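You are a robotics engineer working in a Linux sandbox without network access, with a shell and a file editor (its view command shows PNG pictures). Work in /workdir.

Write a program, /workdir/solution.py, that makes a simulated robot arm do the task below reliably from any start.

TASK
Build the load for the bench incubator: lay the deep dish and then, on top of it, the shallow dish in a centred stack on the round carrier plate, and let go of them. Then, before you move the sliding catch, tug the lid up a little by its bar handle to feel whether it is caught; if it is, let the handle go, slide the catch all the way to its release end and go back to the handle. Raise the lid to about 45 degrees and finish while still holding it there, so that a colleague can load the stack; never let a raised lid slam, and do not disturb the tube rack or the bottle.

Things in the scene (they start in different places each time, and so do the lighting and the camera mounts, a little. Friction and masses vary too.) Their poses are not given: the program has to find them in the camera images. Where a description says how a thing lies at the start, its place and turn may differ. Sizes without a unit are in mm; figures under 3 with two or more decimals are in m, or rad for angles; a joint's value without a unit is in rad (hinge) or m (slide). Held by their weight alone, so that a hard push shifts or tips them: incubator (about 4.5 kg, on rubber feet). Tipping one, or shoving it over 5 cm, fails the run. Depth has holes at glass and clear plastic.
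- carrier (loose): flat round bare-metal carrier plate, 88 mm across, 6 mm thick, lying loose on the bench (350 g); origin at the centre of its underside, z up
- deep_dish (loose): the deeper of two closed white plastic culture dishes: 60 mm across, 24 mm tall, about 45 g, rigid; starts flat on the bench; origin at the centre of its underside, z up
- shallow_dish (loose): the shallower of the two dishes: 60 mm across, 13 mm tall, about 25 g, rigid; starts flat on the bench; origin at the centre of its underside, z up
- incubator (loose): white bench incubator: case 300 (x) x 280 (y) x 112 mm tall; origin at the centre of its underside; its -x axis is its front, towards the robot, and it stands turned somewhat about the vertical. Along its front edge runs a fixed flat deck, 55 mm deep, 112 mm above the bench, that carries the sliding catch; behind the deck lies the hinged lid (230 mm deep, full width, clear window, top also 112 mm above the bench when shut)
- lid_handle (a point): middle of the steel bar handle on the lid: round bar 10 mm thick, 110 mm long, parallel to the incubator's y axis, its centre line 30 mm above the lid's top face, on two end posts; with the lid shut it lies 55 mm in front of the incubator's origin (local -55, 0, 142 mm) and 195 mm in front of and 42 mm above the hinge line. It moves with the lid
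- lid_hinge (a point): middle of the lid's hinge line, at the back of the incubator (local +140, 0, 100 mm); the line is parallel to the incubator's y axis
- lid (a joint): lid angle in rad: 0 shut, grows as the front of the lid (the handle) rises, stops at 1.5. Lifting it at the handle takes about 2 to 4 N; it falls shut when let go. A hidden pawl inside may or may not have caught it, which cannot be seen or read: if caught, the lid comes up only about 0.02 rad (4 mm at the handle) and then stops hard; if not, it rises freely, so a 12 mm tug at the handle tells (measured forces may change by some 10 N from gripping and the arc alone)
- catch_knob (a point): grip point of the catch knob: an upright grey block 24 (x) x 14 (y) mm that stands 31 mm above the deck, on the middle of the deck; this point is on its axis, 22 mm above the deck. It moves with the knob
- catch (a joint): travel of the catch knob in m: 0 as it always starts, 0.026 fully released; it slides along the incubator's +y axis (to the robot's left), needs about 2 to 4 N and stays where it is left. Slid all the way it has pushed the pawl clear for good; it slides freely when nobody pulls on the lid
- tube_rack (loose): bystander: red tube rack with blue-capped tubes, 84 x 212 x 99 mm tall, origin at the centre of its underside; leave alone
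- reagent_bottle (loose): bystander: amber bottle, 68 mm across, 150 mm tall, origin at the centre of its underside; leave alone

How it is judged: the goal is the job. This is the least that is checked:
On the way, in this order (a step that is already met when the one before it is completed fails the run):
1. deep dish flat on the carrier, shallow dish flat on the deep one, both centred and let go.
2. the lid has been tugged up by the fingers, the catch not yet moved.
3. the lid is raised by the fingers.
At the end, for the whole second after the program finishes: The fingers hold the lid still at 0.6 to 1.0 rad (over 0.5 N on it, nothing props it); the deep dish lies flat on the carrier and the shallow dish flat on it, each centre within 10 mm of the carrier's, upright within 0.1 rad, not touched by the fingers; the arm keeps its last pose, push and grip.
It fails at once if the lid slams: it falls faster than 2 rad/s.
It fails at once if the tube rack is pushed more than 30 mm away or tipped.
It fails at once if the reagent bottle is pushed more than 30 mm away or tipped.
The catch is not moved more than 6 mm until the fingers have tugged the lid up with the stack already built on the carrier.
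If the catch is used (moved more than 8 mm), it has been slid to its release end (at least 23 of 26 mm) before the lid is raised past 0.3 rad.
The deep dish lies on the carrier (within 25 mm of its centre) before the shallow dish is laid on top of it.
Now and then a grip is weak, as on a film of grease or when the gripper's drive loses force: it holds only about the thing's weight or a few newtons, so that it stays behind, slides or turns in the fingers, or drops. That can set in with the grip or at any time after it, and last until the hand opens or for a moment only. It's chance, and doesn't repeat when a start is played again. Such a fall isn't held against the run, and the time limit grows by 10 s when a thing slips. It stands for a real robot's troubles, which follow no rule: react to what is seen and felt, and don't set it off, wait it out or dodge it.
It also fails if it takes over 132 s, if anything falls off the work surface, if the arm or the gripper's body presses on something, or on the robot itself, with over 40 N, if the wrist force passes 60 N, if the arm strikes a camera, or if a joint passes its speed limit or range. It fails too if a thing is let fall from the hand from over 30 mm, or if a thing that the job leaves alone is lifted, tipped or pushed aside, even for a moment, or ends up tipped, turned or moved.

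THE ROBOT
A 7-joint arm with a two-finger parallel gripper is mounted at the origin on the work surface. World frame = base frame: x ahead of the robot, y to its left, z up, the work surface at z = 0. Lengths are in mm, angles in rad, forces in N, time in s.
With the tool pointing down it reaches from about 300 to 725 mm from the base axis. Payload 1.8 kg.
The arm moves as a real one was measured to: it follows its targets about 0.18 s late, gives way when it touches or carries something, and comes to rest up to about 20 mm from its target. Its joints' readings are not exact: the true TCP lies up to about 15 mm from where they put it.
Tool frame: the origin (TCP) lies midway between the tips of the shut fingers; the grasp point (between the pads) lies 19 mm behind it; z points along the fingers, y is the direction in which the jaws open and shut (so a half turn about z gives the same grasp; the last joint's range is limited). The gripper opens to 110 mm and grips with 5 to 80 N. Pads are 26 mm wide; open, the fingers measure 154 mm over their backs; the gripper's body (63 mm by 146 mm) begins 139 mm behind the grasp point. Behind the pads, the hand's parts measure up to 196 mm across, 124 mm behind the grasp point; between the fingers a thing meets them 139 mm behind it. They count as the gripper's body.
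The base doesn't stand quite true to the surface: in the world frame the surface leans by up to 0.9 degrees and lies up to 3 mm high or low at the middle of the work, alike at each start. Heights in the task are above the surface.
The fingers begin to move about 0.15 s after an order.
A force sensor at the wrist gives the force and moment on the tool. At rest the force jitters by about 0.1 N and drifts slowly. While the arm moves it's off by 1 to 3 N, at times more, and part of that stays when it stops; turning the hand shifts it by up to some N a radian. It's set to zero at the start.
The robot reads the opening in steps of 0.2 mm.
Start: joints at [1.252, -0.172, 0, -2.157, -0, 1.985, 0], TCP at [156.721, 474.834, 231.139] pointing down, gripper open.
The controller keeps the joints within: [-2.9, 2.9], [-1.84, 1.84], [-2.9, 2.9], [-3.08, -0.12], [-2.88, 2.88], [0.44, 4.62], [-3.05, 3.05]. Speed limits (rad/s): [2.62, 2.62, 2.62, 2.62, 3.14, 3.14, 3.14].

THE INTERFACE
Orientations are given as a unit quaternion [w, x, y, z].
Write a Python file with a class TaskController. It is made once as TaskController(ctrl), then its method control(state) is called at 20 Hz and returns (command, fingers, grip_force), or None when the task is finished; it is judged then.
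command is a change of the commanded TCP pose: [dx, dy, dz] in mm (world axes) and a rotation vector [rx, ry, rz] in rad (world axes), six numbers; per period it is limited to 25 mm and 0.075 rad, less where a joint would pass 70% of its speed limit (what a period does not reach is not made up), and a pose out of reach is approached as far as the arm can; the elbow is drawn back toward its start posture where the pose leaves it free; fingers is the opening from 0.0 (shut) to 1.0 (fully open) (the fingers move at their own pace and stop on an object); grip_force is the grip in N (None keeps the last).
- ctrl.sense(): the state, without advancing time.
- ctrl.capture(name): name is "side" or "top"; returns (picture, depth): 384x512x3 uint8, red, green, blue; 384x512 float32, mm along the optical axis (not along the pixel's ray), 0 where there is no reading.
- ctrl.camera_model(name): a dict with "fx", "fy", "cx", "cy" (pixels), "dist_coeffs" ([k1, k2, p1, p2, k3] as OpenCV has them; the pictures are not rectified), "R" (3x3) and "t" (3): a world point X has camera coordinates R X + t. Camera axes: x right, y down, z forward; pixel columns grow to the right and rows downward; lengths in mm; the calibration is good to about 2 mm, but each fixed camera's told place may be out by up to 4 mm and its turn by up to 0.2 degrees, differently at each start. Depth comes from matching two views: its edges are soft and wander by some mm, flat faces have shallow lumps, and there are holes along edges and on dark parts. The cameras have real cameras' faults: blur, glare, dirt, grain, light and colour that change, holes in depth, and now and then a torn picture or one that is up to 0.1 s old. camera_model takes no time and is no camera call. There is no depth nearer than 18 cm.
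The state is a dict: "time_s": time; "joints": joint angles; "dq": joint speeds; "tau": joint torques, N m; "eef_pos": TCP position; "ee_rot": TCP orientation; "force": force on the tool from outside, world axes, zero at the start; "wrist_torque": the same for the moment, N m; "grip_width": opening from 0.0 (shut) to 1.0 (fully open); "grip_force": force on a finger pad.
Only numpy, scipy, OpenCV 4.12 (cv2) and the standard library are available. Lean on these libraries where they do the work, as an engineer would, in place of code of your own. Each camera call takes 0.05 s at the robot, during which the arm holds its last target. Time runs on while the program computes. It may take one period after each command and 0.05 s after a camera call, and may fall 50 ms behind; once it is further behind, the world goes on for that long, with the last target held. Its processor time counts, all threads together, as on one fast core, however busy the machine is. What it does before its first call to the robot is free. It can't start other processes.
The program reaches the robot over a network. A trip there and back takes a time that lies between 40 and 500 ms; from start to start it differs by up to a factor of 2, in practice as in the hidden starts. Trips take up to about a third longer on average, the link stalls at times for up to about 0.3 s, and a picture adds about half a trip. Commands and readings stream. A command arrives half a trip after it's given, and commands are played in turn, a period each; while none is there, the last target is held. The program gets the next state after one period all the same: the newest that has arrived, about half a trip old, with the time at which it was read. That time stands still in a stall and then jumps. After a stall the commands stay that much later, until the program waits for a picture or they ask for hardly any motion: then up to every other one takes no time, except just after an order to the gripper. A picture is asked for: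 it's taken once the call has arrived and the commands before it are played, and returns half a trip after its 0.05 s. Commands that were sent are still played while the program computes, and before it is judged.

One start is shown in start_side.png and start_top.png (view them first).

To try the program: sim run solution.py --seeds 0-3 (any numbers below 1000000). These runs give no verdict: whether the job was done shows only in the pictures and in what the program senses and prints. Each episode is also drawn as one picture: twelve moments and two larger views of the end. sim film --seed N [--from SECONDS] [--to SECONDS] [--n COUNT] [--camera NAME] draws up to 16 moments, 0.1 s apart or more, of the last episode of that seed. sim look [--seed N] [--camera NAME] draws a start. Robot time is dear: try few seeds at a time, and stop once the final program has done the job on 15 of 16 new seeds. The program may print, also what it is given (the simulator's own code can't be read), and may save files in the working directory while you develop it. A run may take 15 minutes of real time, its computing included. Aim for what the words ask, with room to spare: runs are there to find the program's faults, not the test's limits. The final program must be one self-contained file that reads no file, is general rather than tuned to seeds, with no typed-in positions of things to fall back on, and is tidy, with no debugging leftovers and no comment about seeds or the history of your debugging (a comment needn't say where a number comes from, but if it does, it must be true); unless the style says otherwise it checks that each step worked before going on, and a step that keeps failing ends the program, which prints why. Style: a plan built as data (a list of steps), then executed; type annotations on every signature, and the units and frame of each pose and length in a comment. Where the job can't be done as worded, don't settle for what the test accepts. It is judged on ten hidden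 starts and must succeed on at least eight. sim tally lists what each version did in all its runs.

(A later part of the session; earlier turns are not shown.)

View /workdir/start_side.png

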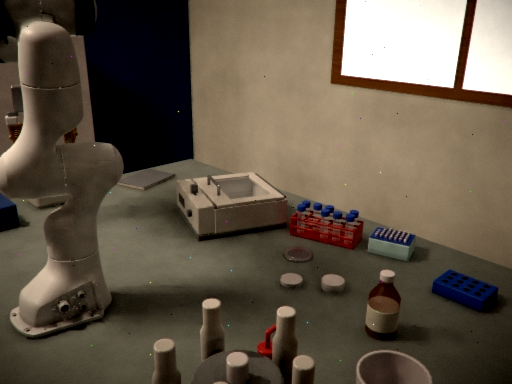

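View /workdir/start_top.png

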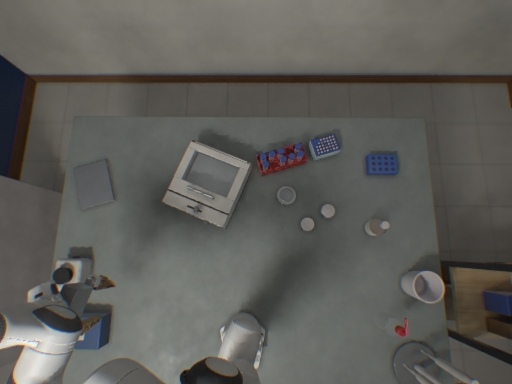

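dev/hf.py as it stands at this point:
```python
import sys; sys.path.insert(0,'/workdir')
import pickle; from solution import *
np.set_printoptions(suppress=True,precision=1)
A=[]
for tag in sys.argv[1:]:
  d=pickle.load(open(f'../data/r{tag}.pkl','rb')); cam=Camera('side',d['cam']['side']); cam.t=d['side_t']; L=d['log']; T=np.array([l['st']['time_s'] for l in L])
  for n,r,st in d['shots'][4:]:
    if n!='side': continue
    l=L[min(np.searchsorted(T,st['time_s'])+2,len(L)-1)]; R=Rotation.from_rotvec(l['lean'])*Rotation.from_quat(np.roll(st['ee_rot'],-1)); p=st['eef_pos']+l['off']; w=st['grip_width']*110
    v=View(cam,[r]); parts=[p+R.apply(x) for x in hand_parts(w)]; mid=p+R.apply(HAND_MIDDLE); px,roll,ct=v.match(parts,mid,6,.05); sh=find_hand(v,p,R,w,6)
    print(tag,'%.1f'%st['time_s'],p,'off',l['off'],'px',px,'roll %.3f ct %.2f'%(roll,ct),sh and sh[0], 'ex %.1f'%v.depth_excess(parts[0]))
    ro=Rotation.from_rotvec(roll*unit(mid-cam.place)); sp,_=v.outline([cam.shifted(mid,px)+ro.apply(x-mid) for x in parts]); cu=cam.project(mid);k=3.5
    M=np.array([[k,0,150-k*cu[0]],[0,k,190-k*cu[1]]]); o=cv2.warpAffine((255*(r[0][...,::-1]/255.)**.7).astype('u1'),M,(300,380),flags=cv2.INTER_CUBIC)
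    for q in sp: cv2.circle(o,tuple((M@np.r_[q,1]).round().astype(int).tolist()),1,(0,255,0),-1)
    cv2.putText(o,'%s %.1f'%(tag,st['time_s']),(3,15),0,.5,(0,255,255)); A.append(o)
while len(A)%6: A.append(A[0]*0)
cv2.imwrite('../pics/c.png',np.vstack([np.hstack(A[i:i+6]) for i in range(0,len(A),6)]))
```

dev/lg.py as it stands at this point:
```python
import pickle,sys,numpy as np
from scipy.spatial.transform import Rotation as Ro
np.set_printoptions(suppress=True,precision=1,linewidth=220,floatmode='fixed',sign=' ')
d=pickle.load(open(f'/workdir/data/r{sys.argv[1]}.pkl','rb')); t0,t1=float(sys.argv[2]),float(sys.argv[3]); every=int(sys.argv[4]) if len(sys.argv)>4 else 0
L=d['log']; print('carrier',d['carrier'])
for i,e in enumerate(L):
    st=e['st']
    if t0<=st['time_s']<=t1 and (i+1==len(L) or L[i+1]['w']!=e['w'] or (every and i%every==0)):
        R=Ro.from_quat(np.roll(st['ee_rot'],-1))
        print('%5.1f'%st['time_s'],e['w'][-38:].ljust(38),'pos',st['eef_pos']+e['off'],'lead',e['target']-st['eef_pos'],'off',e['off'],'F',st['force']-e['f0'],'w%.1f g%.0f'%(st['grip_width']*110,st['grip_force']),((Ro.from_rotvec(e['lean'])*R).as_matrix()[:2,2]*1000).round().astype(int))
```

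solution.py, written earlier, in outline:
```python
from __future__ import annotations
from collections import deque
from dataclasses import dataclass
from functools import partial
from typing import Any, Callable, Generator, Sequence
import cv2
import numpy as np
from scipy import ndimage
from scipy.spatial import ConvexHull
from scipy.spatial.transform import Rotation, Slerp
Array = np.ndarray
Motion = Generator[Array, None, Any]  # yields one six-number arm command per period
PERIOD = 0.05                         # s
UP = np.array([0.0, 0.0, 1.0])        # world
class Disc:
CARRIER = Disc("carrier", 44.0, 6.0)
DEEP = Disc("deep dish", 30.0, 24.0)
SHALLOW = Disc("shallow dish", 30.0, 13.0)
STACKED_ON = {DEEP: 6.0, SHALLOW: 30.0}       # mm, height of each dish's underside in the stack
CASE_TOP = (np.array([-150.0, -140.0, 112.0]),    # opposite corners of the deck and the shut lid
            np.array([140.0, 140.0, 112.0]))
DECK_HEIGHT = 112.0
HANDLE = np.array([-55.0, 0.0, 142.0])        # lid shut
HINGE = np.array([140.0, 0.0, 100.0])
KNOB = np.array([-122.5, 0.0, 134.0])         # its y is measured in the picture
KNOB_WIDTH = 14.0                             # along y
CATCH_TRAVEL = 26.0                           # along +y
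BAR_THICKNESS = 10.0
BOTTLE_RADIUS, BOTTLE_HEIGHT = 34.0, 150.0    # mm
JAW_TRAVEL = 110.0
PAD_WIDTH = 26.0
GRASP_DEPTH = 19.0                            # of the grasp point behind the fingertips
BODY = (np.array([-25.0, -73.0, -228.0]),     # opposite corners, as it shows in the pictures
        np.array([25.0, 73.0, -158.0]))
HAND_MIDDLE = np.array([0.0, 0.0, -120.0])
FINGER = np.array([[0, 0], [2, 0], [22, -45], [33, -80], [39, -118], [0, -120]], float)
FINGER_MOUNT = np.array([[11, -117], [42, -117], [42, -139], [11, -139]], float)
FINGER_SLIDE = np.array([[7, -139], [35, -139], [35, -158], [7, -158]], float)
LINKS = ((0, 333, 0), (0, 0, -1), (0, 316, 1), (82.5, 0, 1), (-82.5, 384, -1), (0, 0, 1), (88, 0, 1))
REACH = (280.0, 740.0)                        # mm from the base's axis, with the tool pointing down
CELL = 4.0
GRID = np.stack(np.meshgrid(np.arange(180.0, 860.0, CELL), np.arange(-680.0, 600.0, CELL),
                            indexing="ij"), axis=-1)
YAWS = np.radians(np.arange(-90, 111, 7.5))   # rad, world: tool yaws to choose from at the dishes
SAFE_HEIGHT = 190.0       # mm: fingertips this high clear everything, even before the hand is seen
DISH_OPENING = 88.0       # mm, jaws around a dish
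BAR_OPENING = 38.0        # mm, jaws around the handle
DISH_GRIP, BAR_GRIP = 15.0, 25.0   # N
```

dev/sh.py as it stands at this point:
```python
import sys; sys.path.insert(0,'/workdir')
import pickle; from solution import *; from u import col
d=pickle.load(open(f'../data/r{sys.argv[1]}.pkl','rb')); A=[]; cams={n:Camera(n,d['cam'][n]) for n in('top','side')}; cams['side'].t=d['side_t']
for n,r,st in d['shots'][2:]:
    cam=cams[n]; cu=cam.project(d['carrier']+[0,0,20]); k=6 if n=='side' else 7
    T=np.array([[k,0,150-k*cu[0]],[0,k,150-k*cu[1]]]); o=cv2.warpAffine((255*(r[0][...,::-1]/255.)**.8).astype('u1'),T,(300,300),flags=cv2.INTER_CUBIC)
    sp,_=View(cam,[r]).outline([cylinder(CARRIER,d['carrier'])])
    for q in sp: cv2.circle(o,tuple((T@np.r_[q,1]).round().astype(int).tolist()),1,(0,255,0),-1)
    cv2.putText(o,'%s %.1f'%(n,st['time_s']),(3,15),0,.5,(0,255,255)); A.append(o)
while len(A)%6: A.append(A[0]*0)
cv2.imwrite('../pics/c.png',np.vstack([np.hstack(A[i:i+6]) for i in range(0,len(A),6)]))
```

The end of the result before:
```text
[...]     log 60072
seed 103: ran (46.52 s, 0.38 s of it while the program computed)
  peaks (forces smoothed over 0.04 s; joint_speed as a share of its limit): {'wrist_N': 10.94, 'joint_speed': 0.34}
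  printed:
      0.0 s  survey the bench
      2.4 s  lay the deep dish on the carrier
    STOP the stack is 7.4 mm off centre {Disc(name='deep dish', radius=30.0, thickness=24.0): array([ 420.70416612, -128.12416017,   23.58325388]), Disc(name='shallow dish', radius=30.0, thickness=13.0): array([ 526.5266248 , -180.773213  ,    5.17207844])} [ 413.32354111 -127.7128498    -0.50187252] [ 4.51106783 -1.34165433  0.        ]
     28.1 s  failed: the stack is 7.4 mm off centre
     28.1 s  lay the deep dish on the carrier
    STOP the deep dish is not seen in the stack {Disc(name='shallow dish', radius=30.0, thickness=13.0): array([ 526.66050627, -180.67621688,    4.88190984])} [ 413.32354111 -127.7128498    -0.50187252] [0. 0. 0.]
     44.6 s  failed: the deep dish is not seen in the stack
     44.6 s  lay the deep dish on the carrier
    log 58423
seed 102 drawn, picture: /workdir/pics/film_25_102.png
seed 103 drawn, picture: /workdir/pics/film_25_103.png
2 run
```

```bash
cd /workdir/dev && cat > sh.py <<'EOF'
import sys; sys.path.insert(0,'/workdir')
import pickle; from solution import *
d=pickle.load(open(f'../data/r{sys.argv[1]}.pkl','rb')); A=[]; cams={n:Camera(n,d['cam'][n]) for n in('top','side')}; cams['side'].t=d['side_t']
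for n,r,st in d['shots'][2:]:
    cam=cams[n]; cu=cam.project(d['carrier']+[0,0,20]); k=6 if n=='side' else 9
    T=np.array([[k,0,150-k*cu[0]],[0,k,150-k*cu[1]]]); o=cv2.warpAffine((255*(r[0][...,::-1]/255.)**1.3).astype('u1'),T,(300,300),flags=cv2.INTER_CUBIC)
    for q in cam.project(rim(d['carrier'],44)): cv2.circle(o,tuple((T@np.r_[q,1]).round().astype(int).tolist()),1,(0,255,0),-1)
    if n=='top':
        v=View(cam,[r]); b=find_bench(v)
        for t in find_dishes(v,b,d['carrier']).values():
            for q in cam.project(rim(t,30)): cv2.circle(o,tuple((T@np.r_[q,1]).round().astype(int).tolist()),1,(0,0,255),-1)
    cv2.putText(o,'%s %.1f'%(n,st['time_s']),(3,15),0,.5,(0,255,255)); A.append(o)
while len(A)%5: A.append(A[0]*0)
cv2.imwrite('../pics/c%s.png'%sys.argv[1],np.vstack([np.hstack(A[i:i+5]) for i in range(0,len(A),5)]))
EOF
python3 sh.py 60072; python3 sh.py 58423; python3 hf.py 60072 58423
```

View /workdir/pics/c60072.png

View /workdir/pics/c58423.png

View /workdir/pics/c.png

```text
60072 6.8 [ 597.8 -248.1  185.1] off [ 4.9 13.6 -0.8] px [ 0.1 -0.3] roll -0.002 ct 2.13 [0.8 0.3 0.7] ex 0.7
60072 9.6 [ 589.1 -261.8   32.6] off [ 3.6 14.  -0.8] px [ 0.  -0.1] roll 0.010 ct 2.09 [-0.4 -0.3  0.4] ex -0.7
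60072 17.7 [ 453.7 -125.5   33.6] off [ 0.6 11.6 -0.5] px [ 0.  -0.6] roll 0.012 ct 2.12 [0.5 0.4 1.5] ex 0.6
60072 28.6 [ 449.1 -126.2   55.8] off [ 0.6 12.2 -0.2] px [-0.1 -0.5] roll 0.010 ct 2.04 [0.4 0.8 1. ] ex 0.6
58423 8.3 [ 344.7 -253.5  181. ] off [-0.2 15.7 -6.6] px [-0.2 -0.4] roll -0.006 ct 2.56 [0.4 0.9 0.7] ex 0.9
58423 10.8 [ 345.  -268.    30.5] off [ 0.6 16.1 -6.9] px [-0.1  0.4] roll -0.008 ct 2.06 [ 0.2  0.4 -1.2] ex 0.5
58423 19.7 [ 417.4 -130.9   24.1] off [-3.7 15.2 -7.3] px [ 0.1 -0.2] roll 0.000 ct 2.18 [0.3 0.1 0.3] ex 0.3
58423 33.4 [ 412.7 -124.6   51.1] off [-3.3 15.5 -7.1] px [ 0.  -0.5] roll -0.003 ct 2.29 [0.3 0.3 1.2] ex 0.5
```

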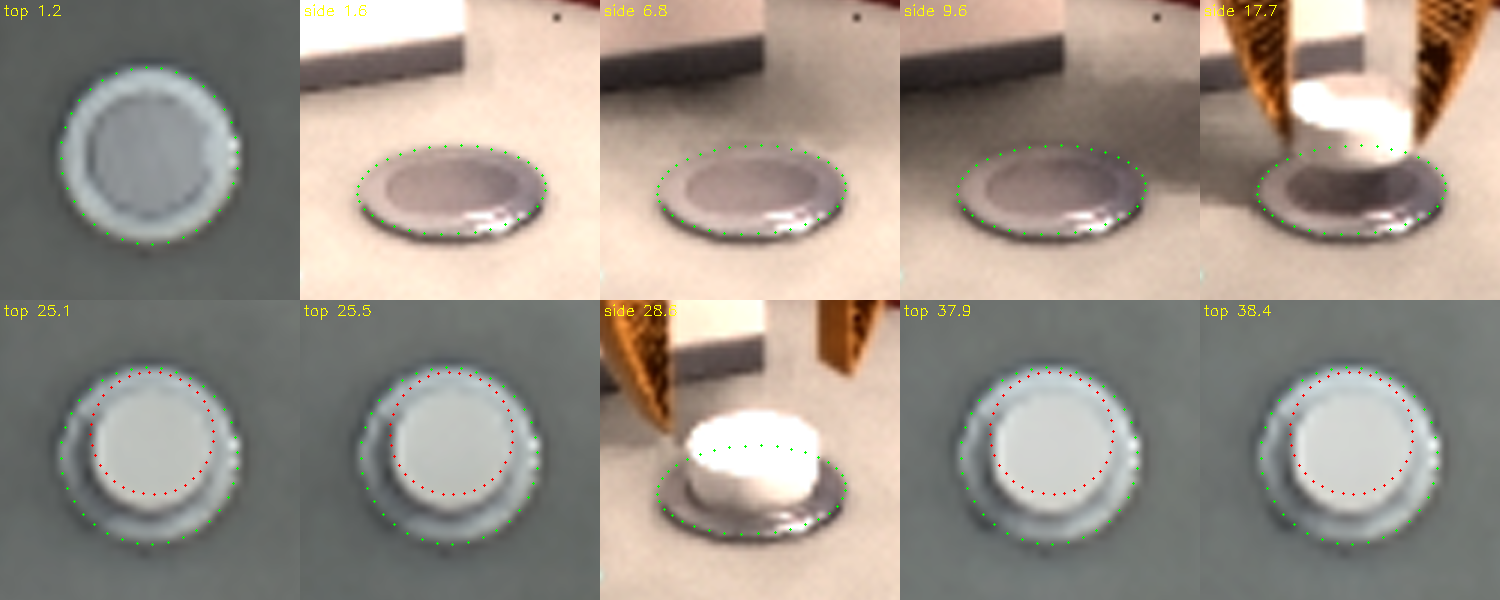

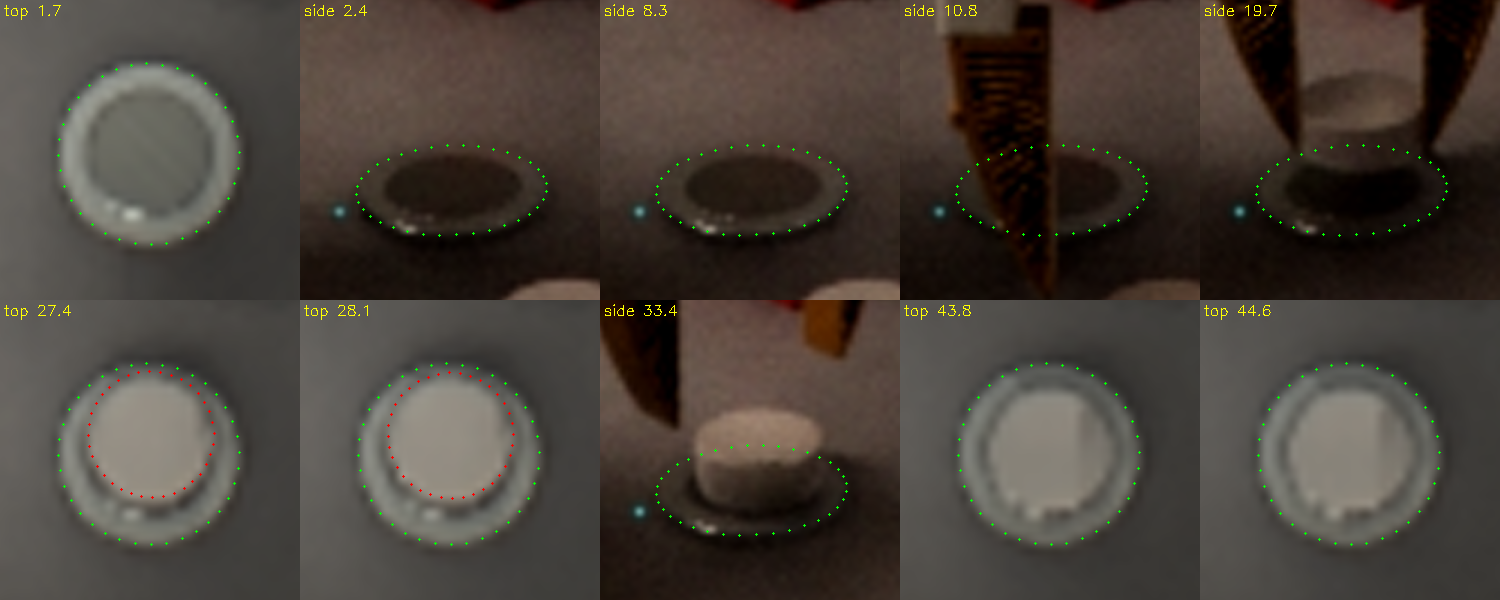

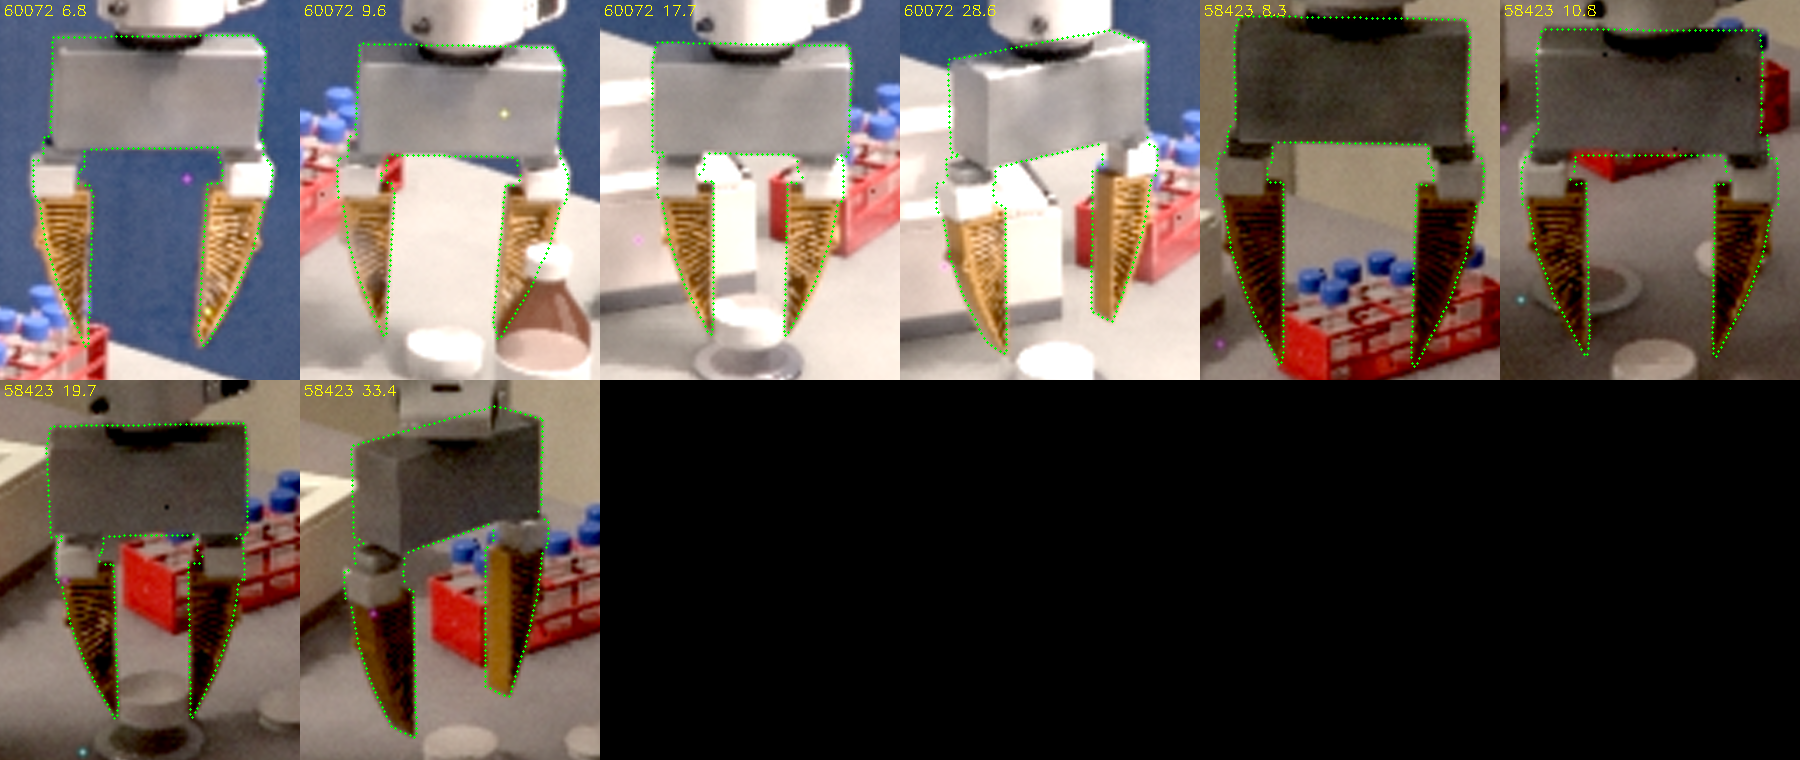

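```bash
cd /workdir/dev && python3 lg.py 58423 10 26 6; python3 - <<'EOF'
import sys; sys.path.insert(0,'/workdir')
import pickle; from solution import *
d=pickle.load(open('../data/r58423.pkl','rb'))
for n in('top','side'): print(n,Camera(n,d['cam'][n]).place)
print(d['side_t']-d['cam']['side']['t'])
EOF
```

```bash
cd /workdir/dev && cat u.py; cat > dd.py <<'EOF'
import sys; sys.path.insert(0,'/workdir')
import pickle,glob; from solution import *
np.set_printoptions(suppress=True,precision=1,floatmode='fixed',sign=' ')
# depth centroid vs colour fit
def dcent(v,b,c,base,top):
    P=v.points; H=b.height(P).astype('f4'); holes=np.isnan(H); H[holes]=cv2.medianBlur(np.nan_to_num(H),5)[holes]
    cam=v.camera; Q=cam.place+cam.rays*((c[2]-cam.place[2])/cam.rays[...,2:])
    w=np.clip((H-base-0.25*(top-base))/(0.5*(top-base)),0,1)
    c=c.copy()
    for _ in range(6):
        m=np.linalg.norm((Q-c)[...,:2],axis=-1)<42
        c[:2]=(Q[m][:,:2]*w[m][:,None]).sum(0)/w[m].sum()
    return c,holes[m].mean()
E=[];A=[]
for f in sorted(glob.glob('../data/r*.pkl')):
    d=pickle.load(open(f,'rb')); cam=Camera('top',d['cam']['top']); S=[(r,st['time_s']) for n,r,st in d['shots'] if n=='top']
    b=find_bench(View(cam,[S[0][0]]))
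    i=0
    while i+1<len(S):
        if S[i+1][1]-S[i][1]>2: i+=1; continue
        v=View(cam,[S[i][0],S[i+1][0]]); t=S[i][1]; i+=2
        for top,ct in find_discs(v,b,30,9,50,.6):
            g=np.linalg.norm((top-d['carrier'])[:2]); on=g<30
            if not on and (ct<1.7 or t>5): continue
            c,h=dcent(v,b,top,6 if on else 0,b.height(top))
            print(f[-10:],'%5.1f'%t,'on' if on else '  ','h %.1f'%b.height(top),'ct %.2f'%ct,'col',(top-d['carrier'])[:2],'dep-col',(c-top)[:2],'holes %.2f'%h, 'dep',(c-d['carrier'])[:2] if on else '')
EOF
python3 dd.py
```

```text
carrier [ 413.3 -127.7   -0.5]
 10.1 /take/close_around/look_at_hand/settle pos [ 342.4 -267.0   30.7] lead [ 5.9 -3.0  3.4] off [-1.7 16.9 -6.4] F [-0.2 -0.0  0.2] w88.1 g0 [-21  16]
 11.1 stack/take/close_around/approach/creep pos [ 345.1 -267.9   30.5] lead [ 6.4 -4.3 -1.4] off [ 0.6 16.1 -6.9] F [ 0.1 -0.1 -0.1] w88.1 g0 [-15  17]
 11.4 stack/take/close_around/approach/creep pos [ 345.1 -268.0   30.5] lead [ 7.0 -4.6 -5.9] off [ 0.6 16.1 -6.9] F [-0.1  0.4  0.0] w88.1 g0 [-14  17]
 11.7 stack/take/close_around/approach/creep pos [ 346.0 -268.7   30.8] lead [  6.3  -3.7 -10.8] off [ 0.6 16.1 -7.0] F [-0.0 -0.2 -0.2] w88.1 g0 [-10  17]
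 12.0 stack/take/close_around/approach/creep pos [ 347.0 -269.1   28.4] lead [  4.9  -3.3 -12.9] off [ 0.6 16.1 -7.0] F [-0.2 -0.0  0.1] w88.1 g0 [-8 16]
 12.3 stack/take/close_around/approach/creep pos [ 347.3 -269.2   23.6] lead [  4.4  -3.1 -12.6] off [ 0.6 16.2 -7.0] F [ 0.1 -0.1 -0.0] w88.1 g0 [-9 16]
 12.5 stack/take/close_around/approach/creep pos [ 347.4 -269.4   20.0] lead [  4.2  -2.7 -13.5] off [ 0.6 16.2 -6.9] F [ 0.2  0.5 -0.3] w88.1 g0 [-10  16]
 12.8 stack/take/close_around/approach/creep pos [ 347.7 -269.8   16.0] lead [  3.7  -1.9 -14.0] off [ 0.6 16.2 -6.9] F [-0.0  0.1 -0.1] w88.1 g0 [-10  16]
 13.1 stack/take/close_around/approach/creep pos [ 347.8 -270.0   12.8] lead [  3.3  -1.4 -15.2] off [ 0.6 16.2 -6.9] F [-0.0 -0.2 -0.2] w88.1 g0 [-10  16]
 13.4 stack/take/close_around/approach/creep pos [ 347.7 -269.9    7.4] lead [  3.1  -1.4 -14.4] off [ 0.5 16.2 -6.9] F [ 0.2  0.0 -0.2] w88.1 g0 [-10  16]
 13.8 stack/take/close_around/approach/creep pos [ 347.4 -269.5    2.1] lead [  3.4  -1.8 -13.5] off [ 0.5 16.2 -6.9] F [ 0.2 -0.5 -0.2] w88.1 g0 [-10  16]
 14.1 stack/take/close_around/approach/creep pos [ 347.2 -269.2   -2.2] lead [  3.7  -2.1 -13.6] off [ 0.5 16.2 -6.9] F [-0.2  0.1 -0.3] w88.1 g0 [-10  16]
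 14.3 stack/take/close_around/approach/creep pos [ 347.1 -269.1   -6.1] lead [  3.8  -2.2 -14.3] off [ 0.4 16.2 -6.9] F [-0.0  0.4  0.1] w88.1 g0 [-10  17]
 14.4 stack/take/close_around/approach/creep pos [ 347.2 -269.2   -6.9] lead [  3.6  -2.1 -14.2] off [ 0.4 16.2 -6.9] F [-0.7  0.2  2.6] w88.1 g1 [-10  16]
 14.6 ck/stack/take/close_around/shift/glide pos [ 347.4 -269.2   -7.5] lead [ 3.5 -2.0  5.9] off [ 0.5 16.3 -7.2] F [-1.4  0.9  4.6] w88.1 g2 [-10  17]
 14.7 ck/stack/take/close_around/shift/glide pos [ 347.4 -269.2   -7.6] lead [ 3.5 -2.0 10.6] off [ 0.5 16.3 -7.2] F [-1.8  1.3  6.2] w88.1 g3 [-9 17]
 14.9 tack/take/close_around/grasp/move_jaws pos [ 347.4 -269.2   -7.7] lead [ 3.4 -2.0 10.7] off [ 0.5 16.3 -7.2] F [-2.4  1.6  7.9] w88.1 g4 [-8 16]
 15.2 tack/take/close_around/grasp/move_jaws pos [ 347.7 -269.3   -7.5] lead [ 3.2 -1.9 10.6] off [ 0.5 16.3 -7.3] F [-2.7  1.6  6.1] w88.1 g3 [-7 16]
 15.4 tack/take/close_around/grasp/move_jaws pos [ 348.2 -269.6   -6.7] lead [ 2.7 -1.5  9.7] off [ 0.5 16.3 -7.3] F [-0.3  0.0 -0.3] w88.1 g0 [-5 15]
 15.6 ack/stack/take/close_around/grasp/wait pos [ 349.8 -270.4   -4.5] lead [ 1.2 -0.8  7.5] off [ 0.5 16.3 -7.3] F [-0.3  0.3  0.0] w84.4 g0 [-1 12]
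 15.8 ack/stack/take/close_around/grasp/wait pos [ 350.3 -270.8   -3.6] lead [ 0.6 -0.4  6.6] off [ 0.5 16.3 -7.3] F [ 0.3 -0.1 -0.2] w71.7 g0 [  1  11]
 16.0 ack/stack/take/close_around/grasp/wait pos [ 350.4 -270.7   -3.6] lead [ 0.6 -0.4  6.6] off [ 0.5 16.3 -7.3] F [ 0.0 -0.2 -0.3] w57.5 g15 [  1  11]
 16.1 stack/stack/lay/shift/glide            pos [ 350.4 -270.7   -3.6] lead [ 0.6 -0.4  7.9] off [ 0.5 16.4 -7.3] F [ 0.0  0.0 -0.4] w57.5 g15 [  1  11]
 16.4 stack/stack/lay/shift/glide            pos [ 350.4 -270.7   -3.6] lead [ 0.6 -0.4 27.0] off [ 0.5 16.4 -7.3] F [ 0.2 -0.2 -0.0] w57.5 g15 [  1  12]
 16.5 stack/stack/lay/hover/glide            pos [ 350.4 -270.7   -3.6] lead [  1.0   0.2  27.0] off [ 0.5 16.4 -7.3] F [ 0.0  0.1 -0.1] w57.5 g15 [  1  12]
 16.7 stack/stack/lay/hover/glide            pos [ 350.4 -270.7   -3.6] lead [ 18.8  27.9  27.4] off [ 0.5 16.4 -7.3] F [ 0.1 -0.1  0.0] w57.5 g15 [  1  12]
 17.1 stack/stack/lay/hover/glide            pos [ 349.8 -269.5    6.0] lead [ 47.1  81.7  18.4] off [ 0.6 16.3 -7.3] F [-0.3  0.1 -0.9] w57.5 g15 [  0  15]
 17.4 stack/stack/lay/hover/glide            pos [ 357.6 -261.9   18.3] lead [  55.9  122.2    6.5] off [ 0.3 16.3 -7.4] F [-0.8 -1.5 -0.4] w57.5 g15 [  6  12]
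 17.7 stack/stack/lay/hover/glide            pos [ 385.4 -217.6   18.0] lead [ 30.2  88.8   9.6] off [-1.3 16.3 -7.4] F [ 0.4 -0.4 -1.3] w57.5 g15 [  3  14]
 17.7 stack/stack/lay/hover/glide            pos [ 385.4 -217.6   18.0] lead [ 30.9  88.8  12.4] off [-1.3 16.3 -7.4] F [ 0.4 -0.4 -1.3] w57.5 g15 [  3  14]
 18.0 stack/stack/lay/look_at_hand/settle    pos [ 410.5 -159.5   17.5] lead [  3.9  30.3  13.0] off [-3.2 15.9 -7.4] F [ 0.5  0.7 -1.2] w57.5 g15 [-2 14]
 18.1 stack/stack/lay/look_at_hand/settle    pos [ 416.4 -136.2   17.8] lead [-2.8  6.7 12.7] off [-4.0 15.6 -7.4] F [-0.1  0.5 -0.5] w57.5 g15 [-4 13]
 18.6 stack/stack/lay/look_at_hand/settle    pos [ 416.8 -130.4   23.0] lead [-3.3  0.8  7.5] off [-4.2 15.5 -7.4] F [ 0.2 -0.5 -0.3] w57.5 g15 [-4 11]
 18.8 stack/stack/lay/look_at_hand/settle    pos [ 416.8 -131.0   24.0] lead [-3.3  1.5  6.5] off [-4.1 15.5 -7.4] F [ 0.1 -0.0 -0.5] w57.5 g15 [-4 10]
 19.7 stack/stack/lay/creep                  pos [ 417.4 -130.9   24.1] lead [-1.7  5.1  5.2] off [-3.7 15.2 -7.3] F [ 0.0 -0.1  0.1] w57.5 g15 [-3 11]
 20.1 stack/stack/lay/creep                  pos [ 417.4 -131.0   24.1] lead [-2.7  6.7  1.6] off [-3.7 15.2 -7.3] F [ 0.1  0.1  0.0] w57.5 g15 [-3 11]
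 20.3 stack/stack/lay/creep                  pos [ 417.8 -129.5   24.1] lead [-4.5  5.8 -2.0] off [-3.7 15.2 -7.3] F [ 0.1 -0.3 -0.5] w57.5 g15 [-3 11]
 20.7 stack/stack/lay/creep                  pos [ 417.0 -124.5   22.8] lead [-4.6 -1.7 -4.2] off [-3.8 15.1 -7.3] F [ 0.1  0.4  0.4] w57.5 g15 [-6 12]
 21.0 stack/stack/lay/creep                  pos [ 413.2 -123.6   20.5] lead [ 0.6 -4.1 -5.5] off [-3.9 15.1 -7.3] F [ 0.2  0.0 -0.1] w57.5 g15 [-12  14]
 21.2 stack/stack/lay/creep                  pos [ 410.2 -124.8   19.1] lead [ 5.9 -3.2 -7.7] off [-3.9 15.1 -7.2] F [ 0.4  0.2 -0.1] w57.5 g15 [-16  16]
 21.6 stack/stack/lay/creep                  pos [ 409.8 -125.5   17.9] lead [  7.9  -2.7 -10.1] off [-3.8 15.1 -7.2] F [ 0.1  0.3  0.0] w57.5 g15 [-16  16]
 21.9 stack/stack/lay/creep                  pos [ 410.6 -125.2   13.7] lead [ 8.2 -3.6 -8.9] off [-3.9 15.1 -7.2] F [-0.0  0.4 -0.3] w57.5 g15 [-15  17]
 22.1 stack/stack/lay/creep                  pos [ 410.9 -124.9   10.6] lead [ 8.7 -4.8 -7.2] off [-3.9 15.1 -7.2] F [-0.1  0.2  0.1] w57.5 g15 [-15  17]
 22.4 stack/stack/lay/creep                  pos [ 411.4 -124.9    6.8] lead [ 9.0 -5.3 -5.0] off [-3.9 15.1 -7.2] F [-0.3  0.2  0.4] w57.5 g15 [-14  17]
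 22.8 stack/stack/lay/creep                  pos [ 411.4 -125.3    4.9] lead [ 9.9 -5.4 -4.5] off [-3.9 15.1 -7.2] F [ 0.2  0.2  0.0] w57.5 g15 [-14  18]
 23.1 stack/stack/lay/creep                  pos [ 411.8 -125.7    3.9] lead [10.2 -5.2 -5.0] off [-3.9 15.1 -7.2] F [-0.0  0.3  0.9] w57.5 g15 [-13  17]
 23.3 stack/stack/lay/creep                  pos [ 412.4 -126.0    3.8] lead [ 9.9 -5.0 -6.2] off [-3.9 15.1 -7.2] F [-0.3  0.2  1.4] w57.5 g15 [-11  17]
 23.4 stack/stack/lay/shift/glide            pos [ 412.5 -126.1    3.7] lead [ 9.8 -5.0 -5.1] off [-3.9 15.1 -7.2] F [-0.2  0.0  1.7] w57.5 g15 [-11  17]
 23.5 stack/stack/lay/shift/glide            pos [ 413.0 -126.3    3.7] lead [ 9.3 -4.8  5.3] off [-3.9 15.1 -7.2] F [-0.2  0.2  2.2] w57.5 g15 [-10  16]
 23.6 stack/stack/lay/wait                   pos [ 413.3 -126.4    3.7] lead [ 9.0 -4.7  5.3] off [-3.9 15.1 -7.2] F [-0.3  0.2  2.6] w57.5 g15 [-9 16]
 23.7 stack/stack/lay/wait                   pos [ 413.8 -126.6    3.6] lead [ 8.5 -4.5  5.4] off [-3.9 15.1 -7.2] F [-0.6  0.4  2.9] w57.5 g15 [-9 16]
 23.9 stack/stack/lay/release/move_jaws      pos [ 414.5 -126.8    3.5] lead [ 7.9 -4.3  5.4] off [-3.9 15.1 -7.2] F [-0.5  0.3  3.2] w57.5 g15 [-7 16]
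 24.1 stack/stack/lay/release/move_jaws      pos [ 414.7 -126.9    3.7] lead [ 7.6 -4.2  5.3] off [-3.9 15.1 -7.2] F [-0.2 -0.0  0.1] w57.5 g15 [-7 15]
 24.2 stack/stack/lay/release/wait           pos [ 416.0 -127.3    4.4] lead [ 6.3 -3.8  4.5] off [-3.9 15.1 -7.2] F [ 0.1  0.4 -0.1] w57.5 g15 [-5 15]
 24.5 stack/stack/lay/release/wait           pos [ 418.0 -127.9    5.5] lead [ 4.4 -3.1  3.4] off [-3.9 15.2 -7.3] F [-0.1  0.2  0.2] w63.5 g0 [-2 14]
 24.6 stack/stack/lay/release/wait           pos [ 418.2 -127.9    5.6] lead [ 4.2 -3.1  3.3] off [-3.9 15.2 -7.3] F [-0.1 -0.0  0.2] w71.4 g0 [-2 14]
 24.8 stack/stack/look_at_dishes/glide       pos [ 418.3 -128.0    5.7] lead [ 4.1 -3.0 26.0] off [-3.9 15.2 -7.3] F [-0.0  0.0  0.3] w83.1 g0 [-2 14]
 25.1 stack/stack/look_at_dishes/glide       pos [ 418.3 -128.0    5.7] lead [  4.1  -3.0 114.3] off [-3.9 15.2 -7.3] F [ 0.0  0.0  0.4] w84.1 g0 [-2 14]
 25.4 stack/stack/look_at_dishes/glide       pos [ 419.0 -128.2    6.2] lead [  3.4  -2.8 175.8] off [-3.8 15.2 -7.3] F [-0.5  0.2  0.2] w84.1 g0 [-1 13]
 25.8 stack/stack/look_at_dishes/glide       pos [ 423.8 -129.5   63.4] lead [   0.8   35.1  120.4] off [-3.4 15.6 -7.4] F [ 1.2  0.1  0.3] w84.1 g0 [-17  19]
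top [ 315.60865994  -79.69607868 1228.23125022]
side [ -402.45934233 -1027.73902777   644.98929161]
[ -3.89817013  -4.52871414 -11.9737231 ]
```

```text
import pickle,numpy as np,cv2
def load(s): return pickle.load(open(f'/workdir/data/s{s}.pkl','rb'))
def cloud(c,dep):
    v,u=np.mgrid[:384,:512]
    K=np.array([[c['fx'],0,c['cx']],[0,c['fy'],c['cy']],[0,0,1]])
    p=cv2.undistortPoints(np.stack([u,v],-1).reshape(-1,1,2).astype(float),K,c['dist_coeffs']).reshape(384,512,2)
    X=np.dstack([p*dep[...,None],dep])
    return (X-c['t'])@c['R']
def proj(c,P):
    X=P@c['R'].T+c['t']; p=X[...,:2]/X[...,2:]
    r=(p**2).sum(-1,keepdims=True); p=p*(1+c['dist_coeffs'][0]*r)
    return p*[c['fx'],c['fy']]+[c['cx'],c['cy']]
def med(ds):
    a=np.stack(ds).astype(float); a[a==0]=np.nan
    import warnings
    with warnings.catch_warnings():
        warnings.simplefilter('ignore'); return np.nanmedian(a,0)
def col(z,lo,hi):
    o=cv2.applyColorMap(np.clip(np.nan_to_num((z-lo)/(hi-lo))*255,0,255).astype(np.uint8),cv2.COLORMAP_TURBO); o[np.isnan(z)]=0; return o
r13195.pkl   0.5    h 13.5 ct 2.59 col [  36.5 -174.5] dep-col [-0.1  0.4] holes 0.00 dep 
r13195.pkl   0.5    h 23.4 ct 2.49 col [ -64.7 -250.3] dep-col [-0.0  1.8] holes 0.00 dep 
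r13195.pkl  26.9 on h 29.0 ct 2.40 col [ 9.1  4.8] dep-col [-0.2 -0.0] holes 0.00 dep [ 8.9  4.8]
r13195.pkl  41.5 on h 29.0 ct 2.18 col [-0.4 -1.7] dep-col [-1.4  0.6] holes 0.00 dep [-1.8 -1.0]
r13195.pkl  62.3 on h 41.9 ct 2.32 col [-6.9  7.0] dep-col [ 0.8 -2.4] holes 0.00 dep [-6.1  4.6]
r13195.pkl  75.8 on h 41.9 ct 2.29 col [-1.4 -0.5] dep-col [-1.1  0.4] holes 0.00 dep [-2.4 -0.1]
r13195.pkl 117.8 on h 42.2 ct 1.99 col [-1.9 -0.7] dep-col [-0.5  0.9] holes 0.00 dep [-2.3  0.2]
r16065.pkl   0.5    h 13.6 ct 2.57 col [  41.2 -138.8] dep-col [-0.8 -0.3] holes 0.01 dep 
r16065.pkl   0.5    h 24.7 ct 2.46 col [-247.2  -63.2] dep-col [ 1.7  0.3] holes 0.00 dep 
r16065.pkl  24.8 on h 30.0 ct 2.40 col [ 2.2  0.9] dep-col [-1.9  0.4] holes 0.00 dep [ 0.3  1.3]
r16065.pkl  43.6 on h 42.6 ct 2.37 col [-1.5  0.7] dep-col [-1.3  0.3] holes 0.00 dep [-2.8  1.1]
r16065.pkl  60.3 on h 41.9 ct 2.41 col [-1.5  0.3] dep-col [-1.0  0.0] holes 0.00 dep [-2.5  0.3]
/r3297.pkl   0.4    h 12.6 ct 2.53 col [ 116.7 -127.8] dep-col [ 0.6 -0.9] holes 0.00 dep 
/r3297.pkl   0.4    h 23.9 ct 2.25 col [ -78.6 -190.3] dep-col [ 0.7  0.9] holes 0.00 dep 
/r3297.pkl  24.6 on h 30.7 ct 1.95 col [ 2.6 -1.8] dep-col [-1.9  0.6] holes 0.00 dep [ 0.6 -1.2]
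/r3297.pkl  44.2 on h 43.1 ct 1.86 col [ 2.1 -0.1] dep-col [-2.7  0.3] holes 0.00 dep [-0.6  0.2]
/r3297.pkl  60.5 on h 43.0 ct 1.86 col [ 2.1 -0.1] dep-col [-2.3  0.5] holes 0.00 dep [-0.2  0.4]
r38394.pkl   0.4    h 11.6 ct 2.60 col [141.0 -91.0] dep-col [ 1.9 -1.5] holes 0.00 dep 
r38394.pkl   0.4    h 24.4 ct 2.46 col [  68.7 -180.0] dep-col [ 1.9  0.6] holes 0.01 dep 
r38394.pkl  26.5 on h 28.9 ct 1.87 col [ 3.1 -0.2] dep-col [-2.8  0.5] holes 0.00 dep [ 0.3  0.3]
r38394.pkl  40.4 on h 28.5 ct 1.86 col [ 3.2 -0.3] dep-col [-2.8  0.2] holes 0.00 dep [ 0.4 -0.0]
r38394.pkl  60.1 on h 41.7 ct 1.86 col [ 1.9 -0.2] dep-col [-3.7 -0.3] holes 0.00 dep [-1.7 -0.5]
r38394.pkl 103.1 on h 40.9 ct 1.85 col [ 2.1 -0.2] dep-col [-3.2  0.1] holes 0.00 dep [-1.2 -0.1]
r57805.pkl   0.3    h 13.7 ct 2.35 col [  55.8 -268.6] dep-col [-0.1 -0.5] holes 0.00 dep 
r57805.pkl   0.3    h 24.2 ct 2.32 col [ 125.2 -367.8] dep-col [-2.4  1.5] holes 0.01 dep 
r57805.pkl  40.7 on h 29.3 ct 1.87 col [ 0.3 -2.2] dep-col [-0.2  0.1] holes 0.00 dep [ 0.2 -2.1]
r57805.pkl  61.6 on h 42.4 ct 1.71 col [ 0.6 -0.7] dep-col [-1.1 -0.4] holes 0.00 dep [-0.4 -1.0]
r58423.pkl   0.4    h 12.1 ct 2.58 col [113.3 -52.8] dep-col [ 0.6  0.1] holes 0.00 dep 
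r58423.pkl   0.4    h 24.3 ct 2.45 col [ -66.2 -141.4] dep-col [ 0.9 -0.0] holes 0.00 dep 
r58423.pkl  27.4 on h 30.0 ct 1.51 col [ 7.1 -0.4] dep-col [-1.4 -0.2] holes 0.00 dep [ 5.8 -0.7]
r58423.pkl  43.8 on h 30.0 ct 1.25 col [-0.7  0.3] dep-col [ 0.9 -0.9] holes 0.00 dep [ 0.2 -0.7]
r60072.pkl   0.4    h 11.5 ct 2.41 col [ -53.9 -166.8] dep-col [-1.7  1.0] holes 0.00 dep 
r60072.pkl   0.4    h 23.0 ct 2.33 col [ 138.5 -139.5] dep-col [-2.1  2.1] holes 0.00 dep 
r60072.pkl  25.1 on h 30.0 ct 1.50 col [ 8.2 -0.8] dep-col [-7.9 -0.1] holes 0.00 dep [ 0.2 -0.9]
r60072.pkl  37.9 on h 29.8 ct 1.36 col [ 8.1 -1.0] dep-col [-10.3   0.5] holes 0.00 dep [-2.2 -0.5]
r60458.pkl   0.5    h 12.4 ct 2.48 col [-89.4 -60.5] dep-col [ 0.5  0.4] holes 0.00 dep 
r60458.pkl   0.5    h 24.1 ct 2.43 col [-136.9 -196.2] dep-col [ 1.0 -0.3] holes 0.00 dep 
/r7232.pkl   0.6    h 13.0 ct 2.30 col [ -33.4 -266.8] dep-col [ 0.7  0.2] holes 0.00 dep 
/r7232.pkl   0.6    h 23.9 ct 2.27 col [ 111.4 -225.2] dep-col [-0.9  1.8] holes 0.00 dep 
r88677.pkl   0.4    h 13.3 ct 2.47 col [-182.9 -246.0] dep-col [ 0.5 -0.7] holes 0.00 dep 
r88677.pkl   0.4    h 24.1 ct 2.36 col [ -32.6 -365.8] dep-col [-0.3  2.2] holes 0.01 dep 
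r88677.pkl  31.2 on h 30.3 ct 2.25 col [ 7.1  4.6] dep-col [-1.3  0.2] holes 0.00 dep [ 5.8  4.8]
r88677.pkl  46.0 on h 30.9 ct 1.88 col [-3.0 -1.2] dep-col [ 0.0  0.2] holes 0.00 dep [-3.0 -1.1]
r88677.pkl  70.6 on h 43.5 ct 2.18 col [-6.8  7.6] dep-col [ 0.7 -4.1] holes 0.00 dep [-6.1  3.6]
r88677.pkl  85.2 on h 43.5 ct 1.99 col [-0.8  1.0] dep-col [-2.7 -1.2] holes 0.01 dep [-3.5 -0.1]
r88677.pkl 103.3 on h 43.9 ct 1.92 col [-2.2  0.2] dep-col [-0.5 -0.8] holes 0.00 dep [-2.7 -0.6]
```

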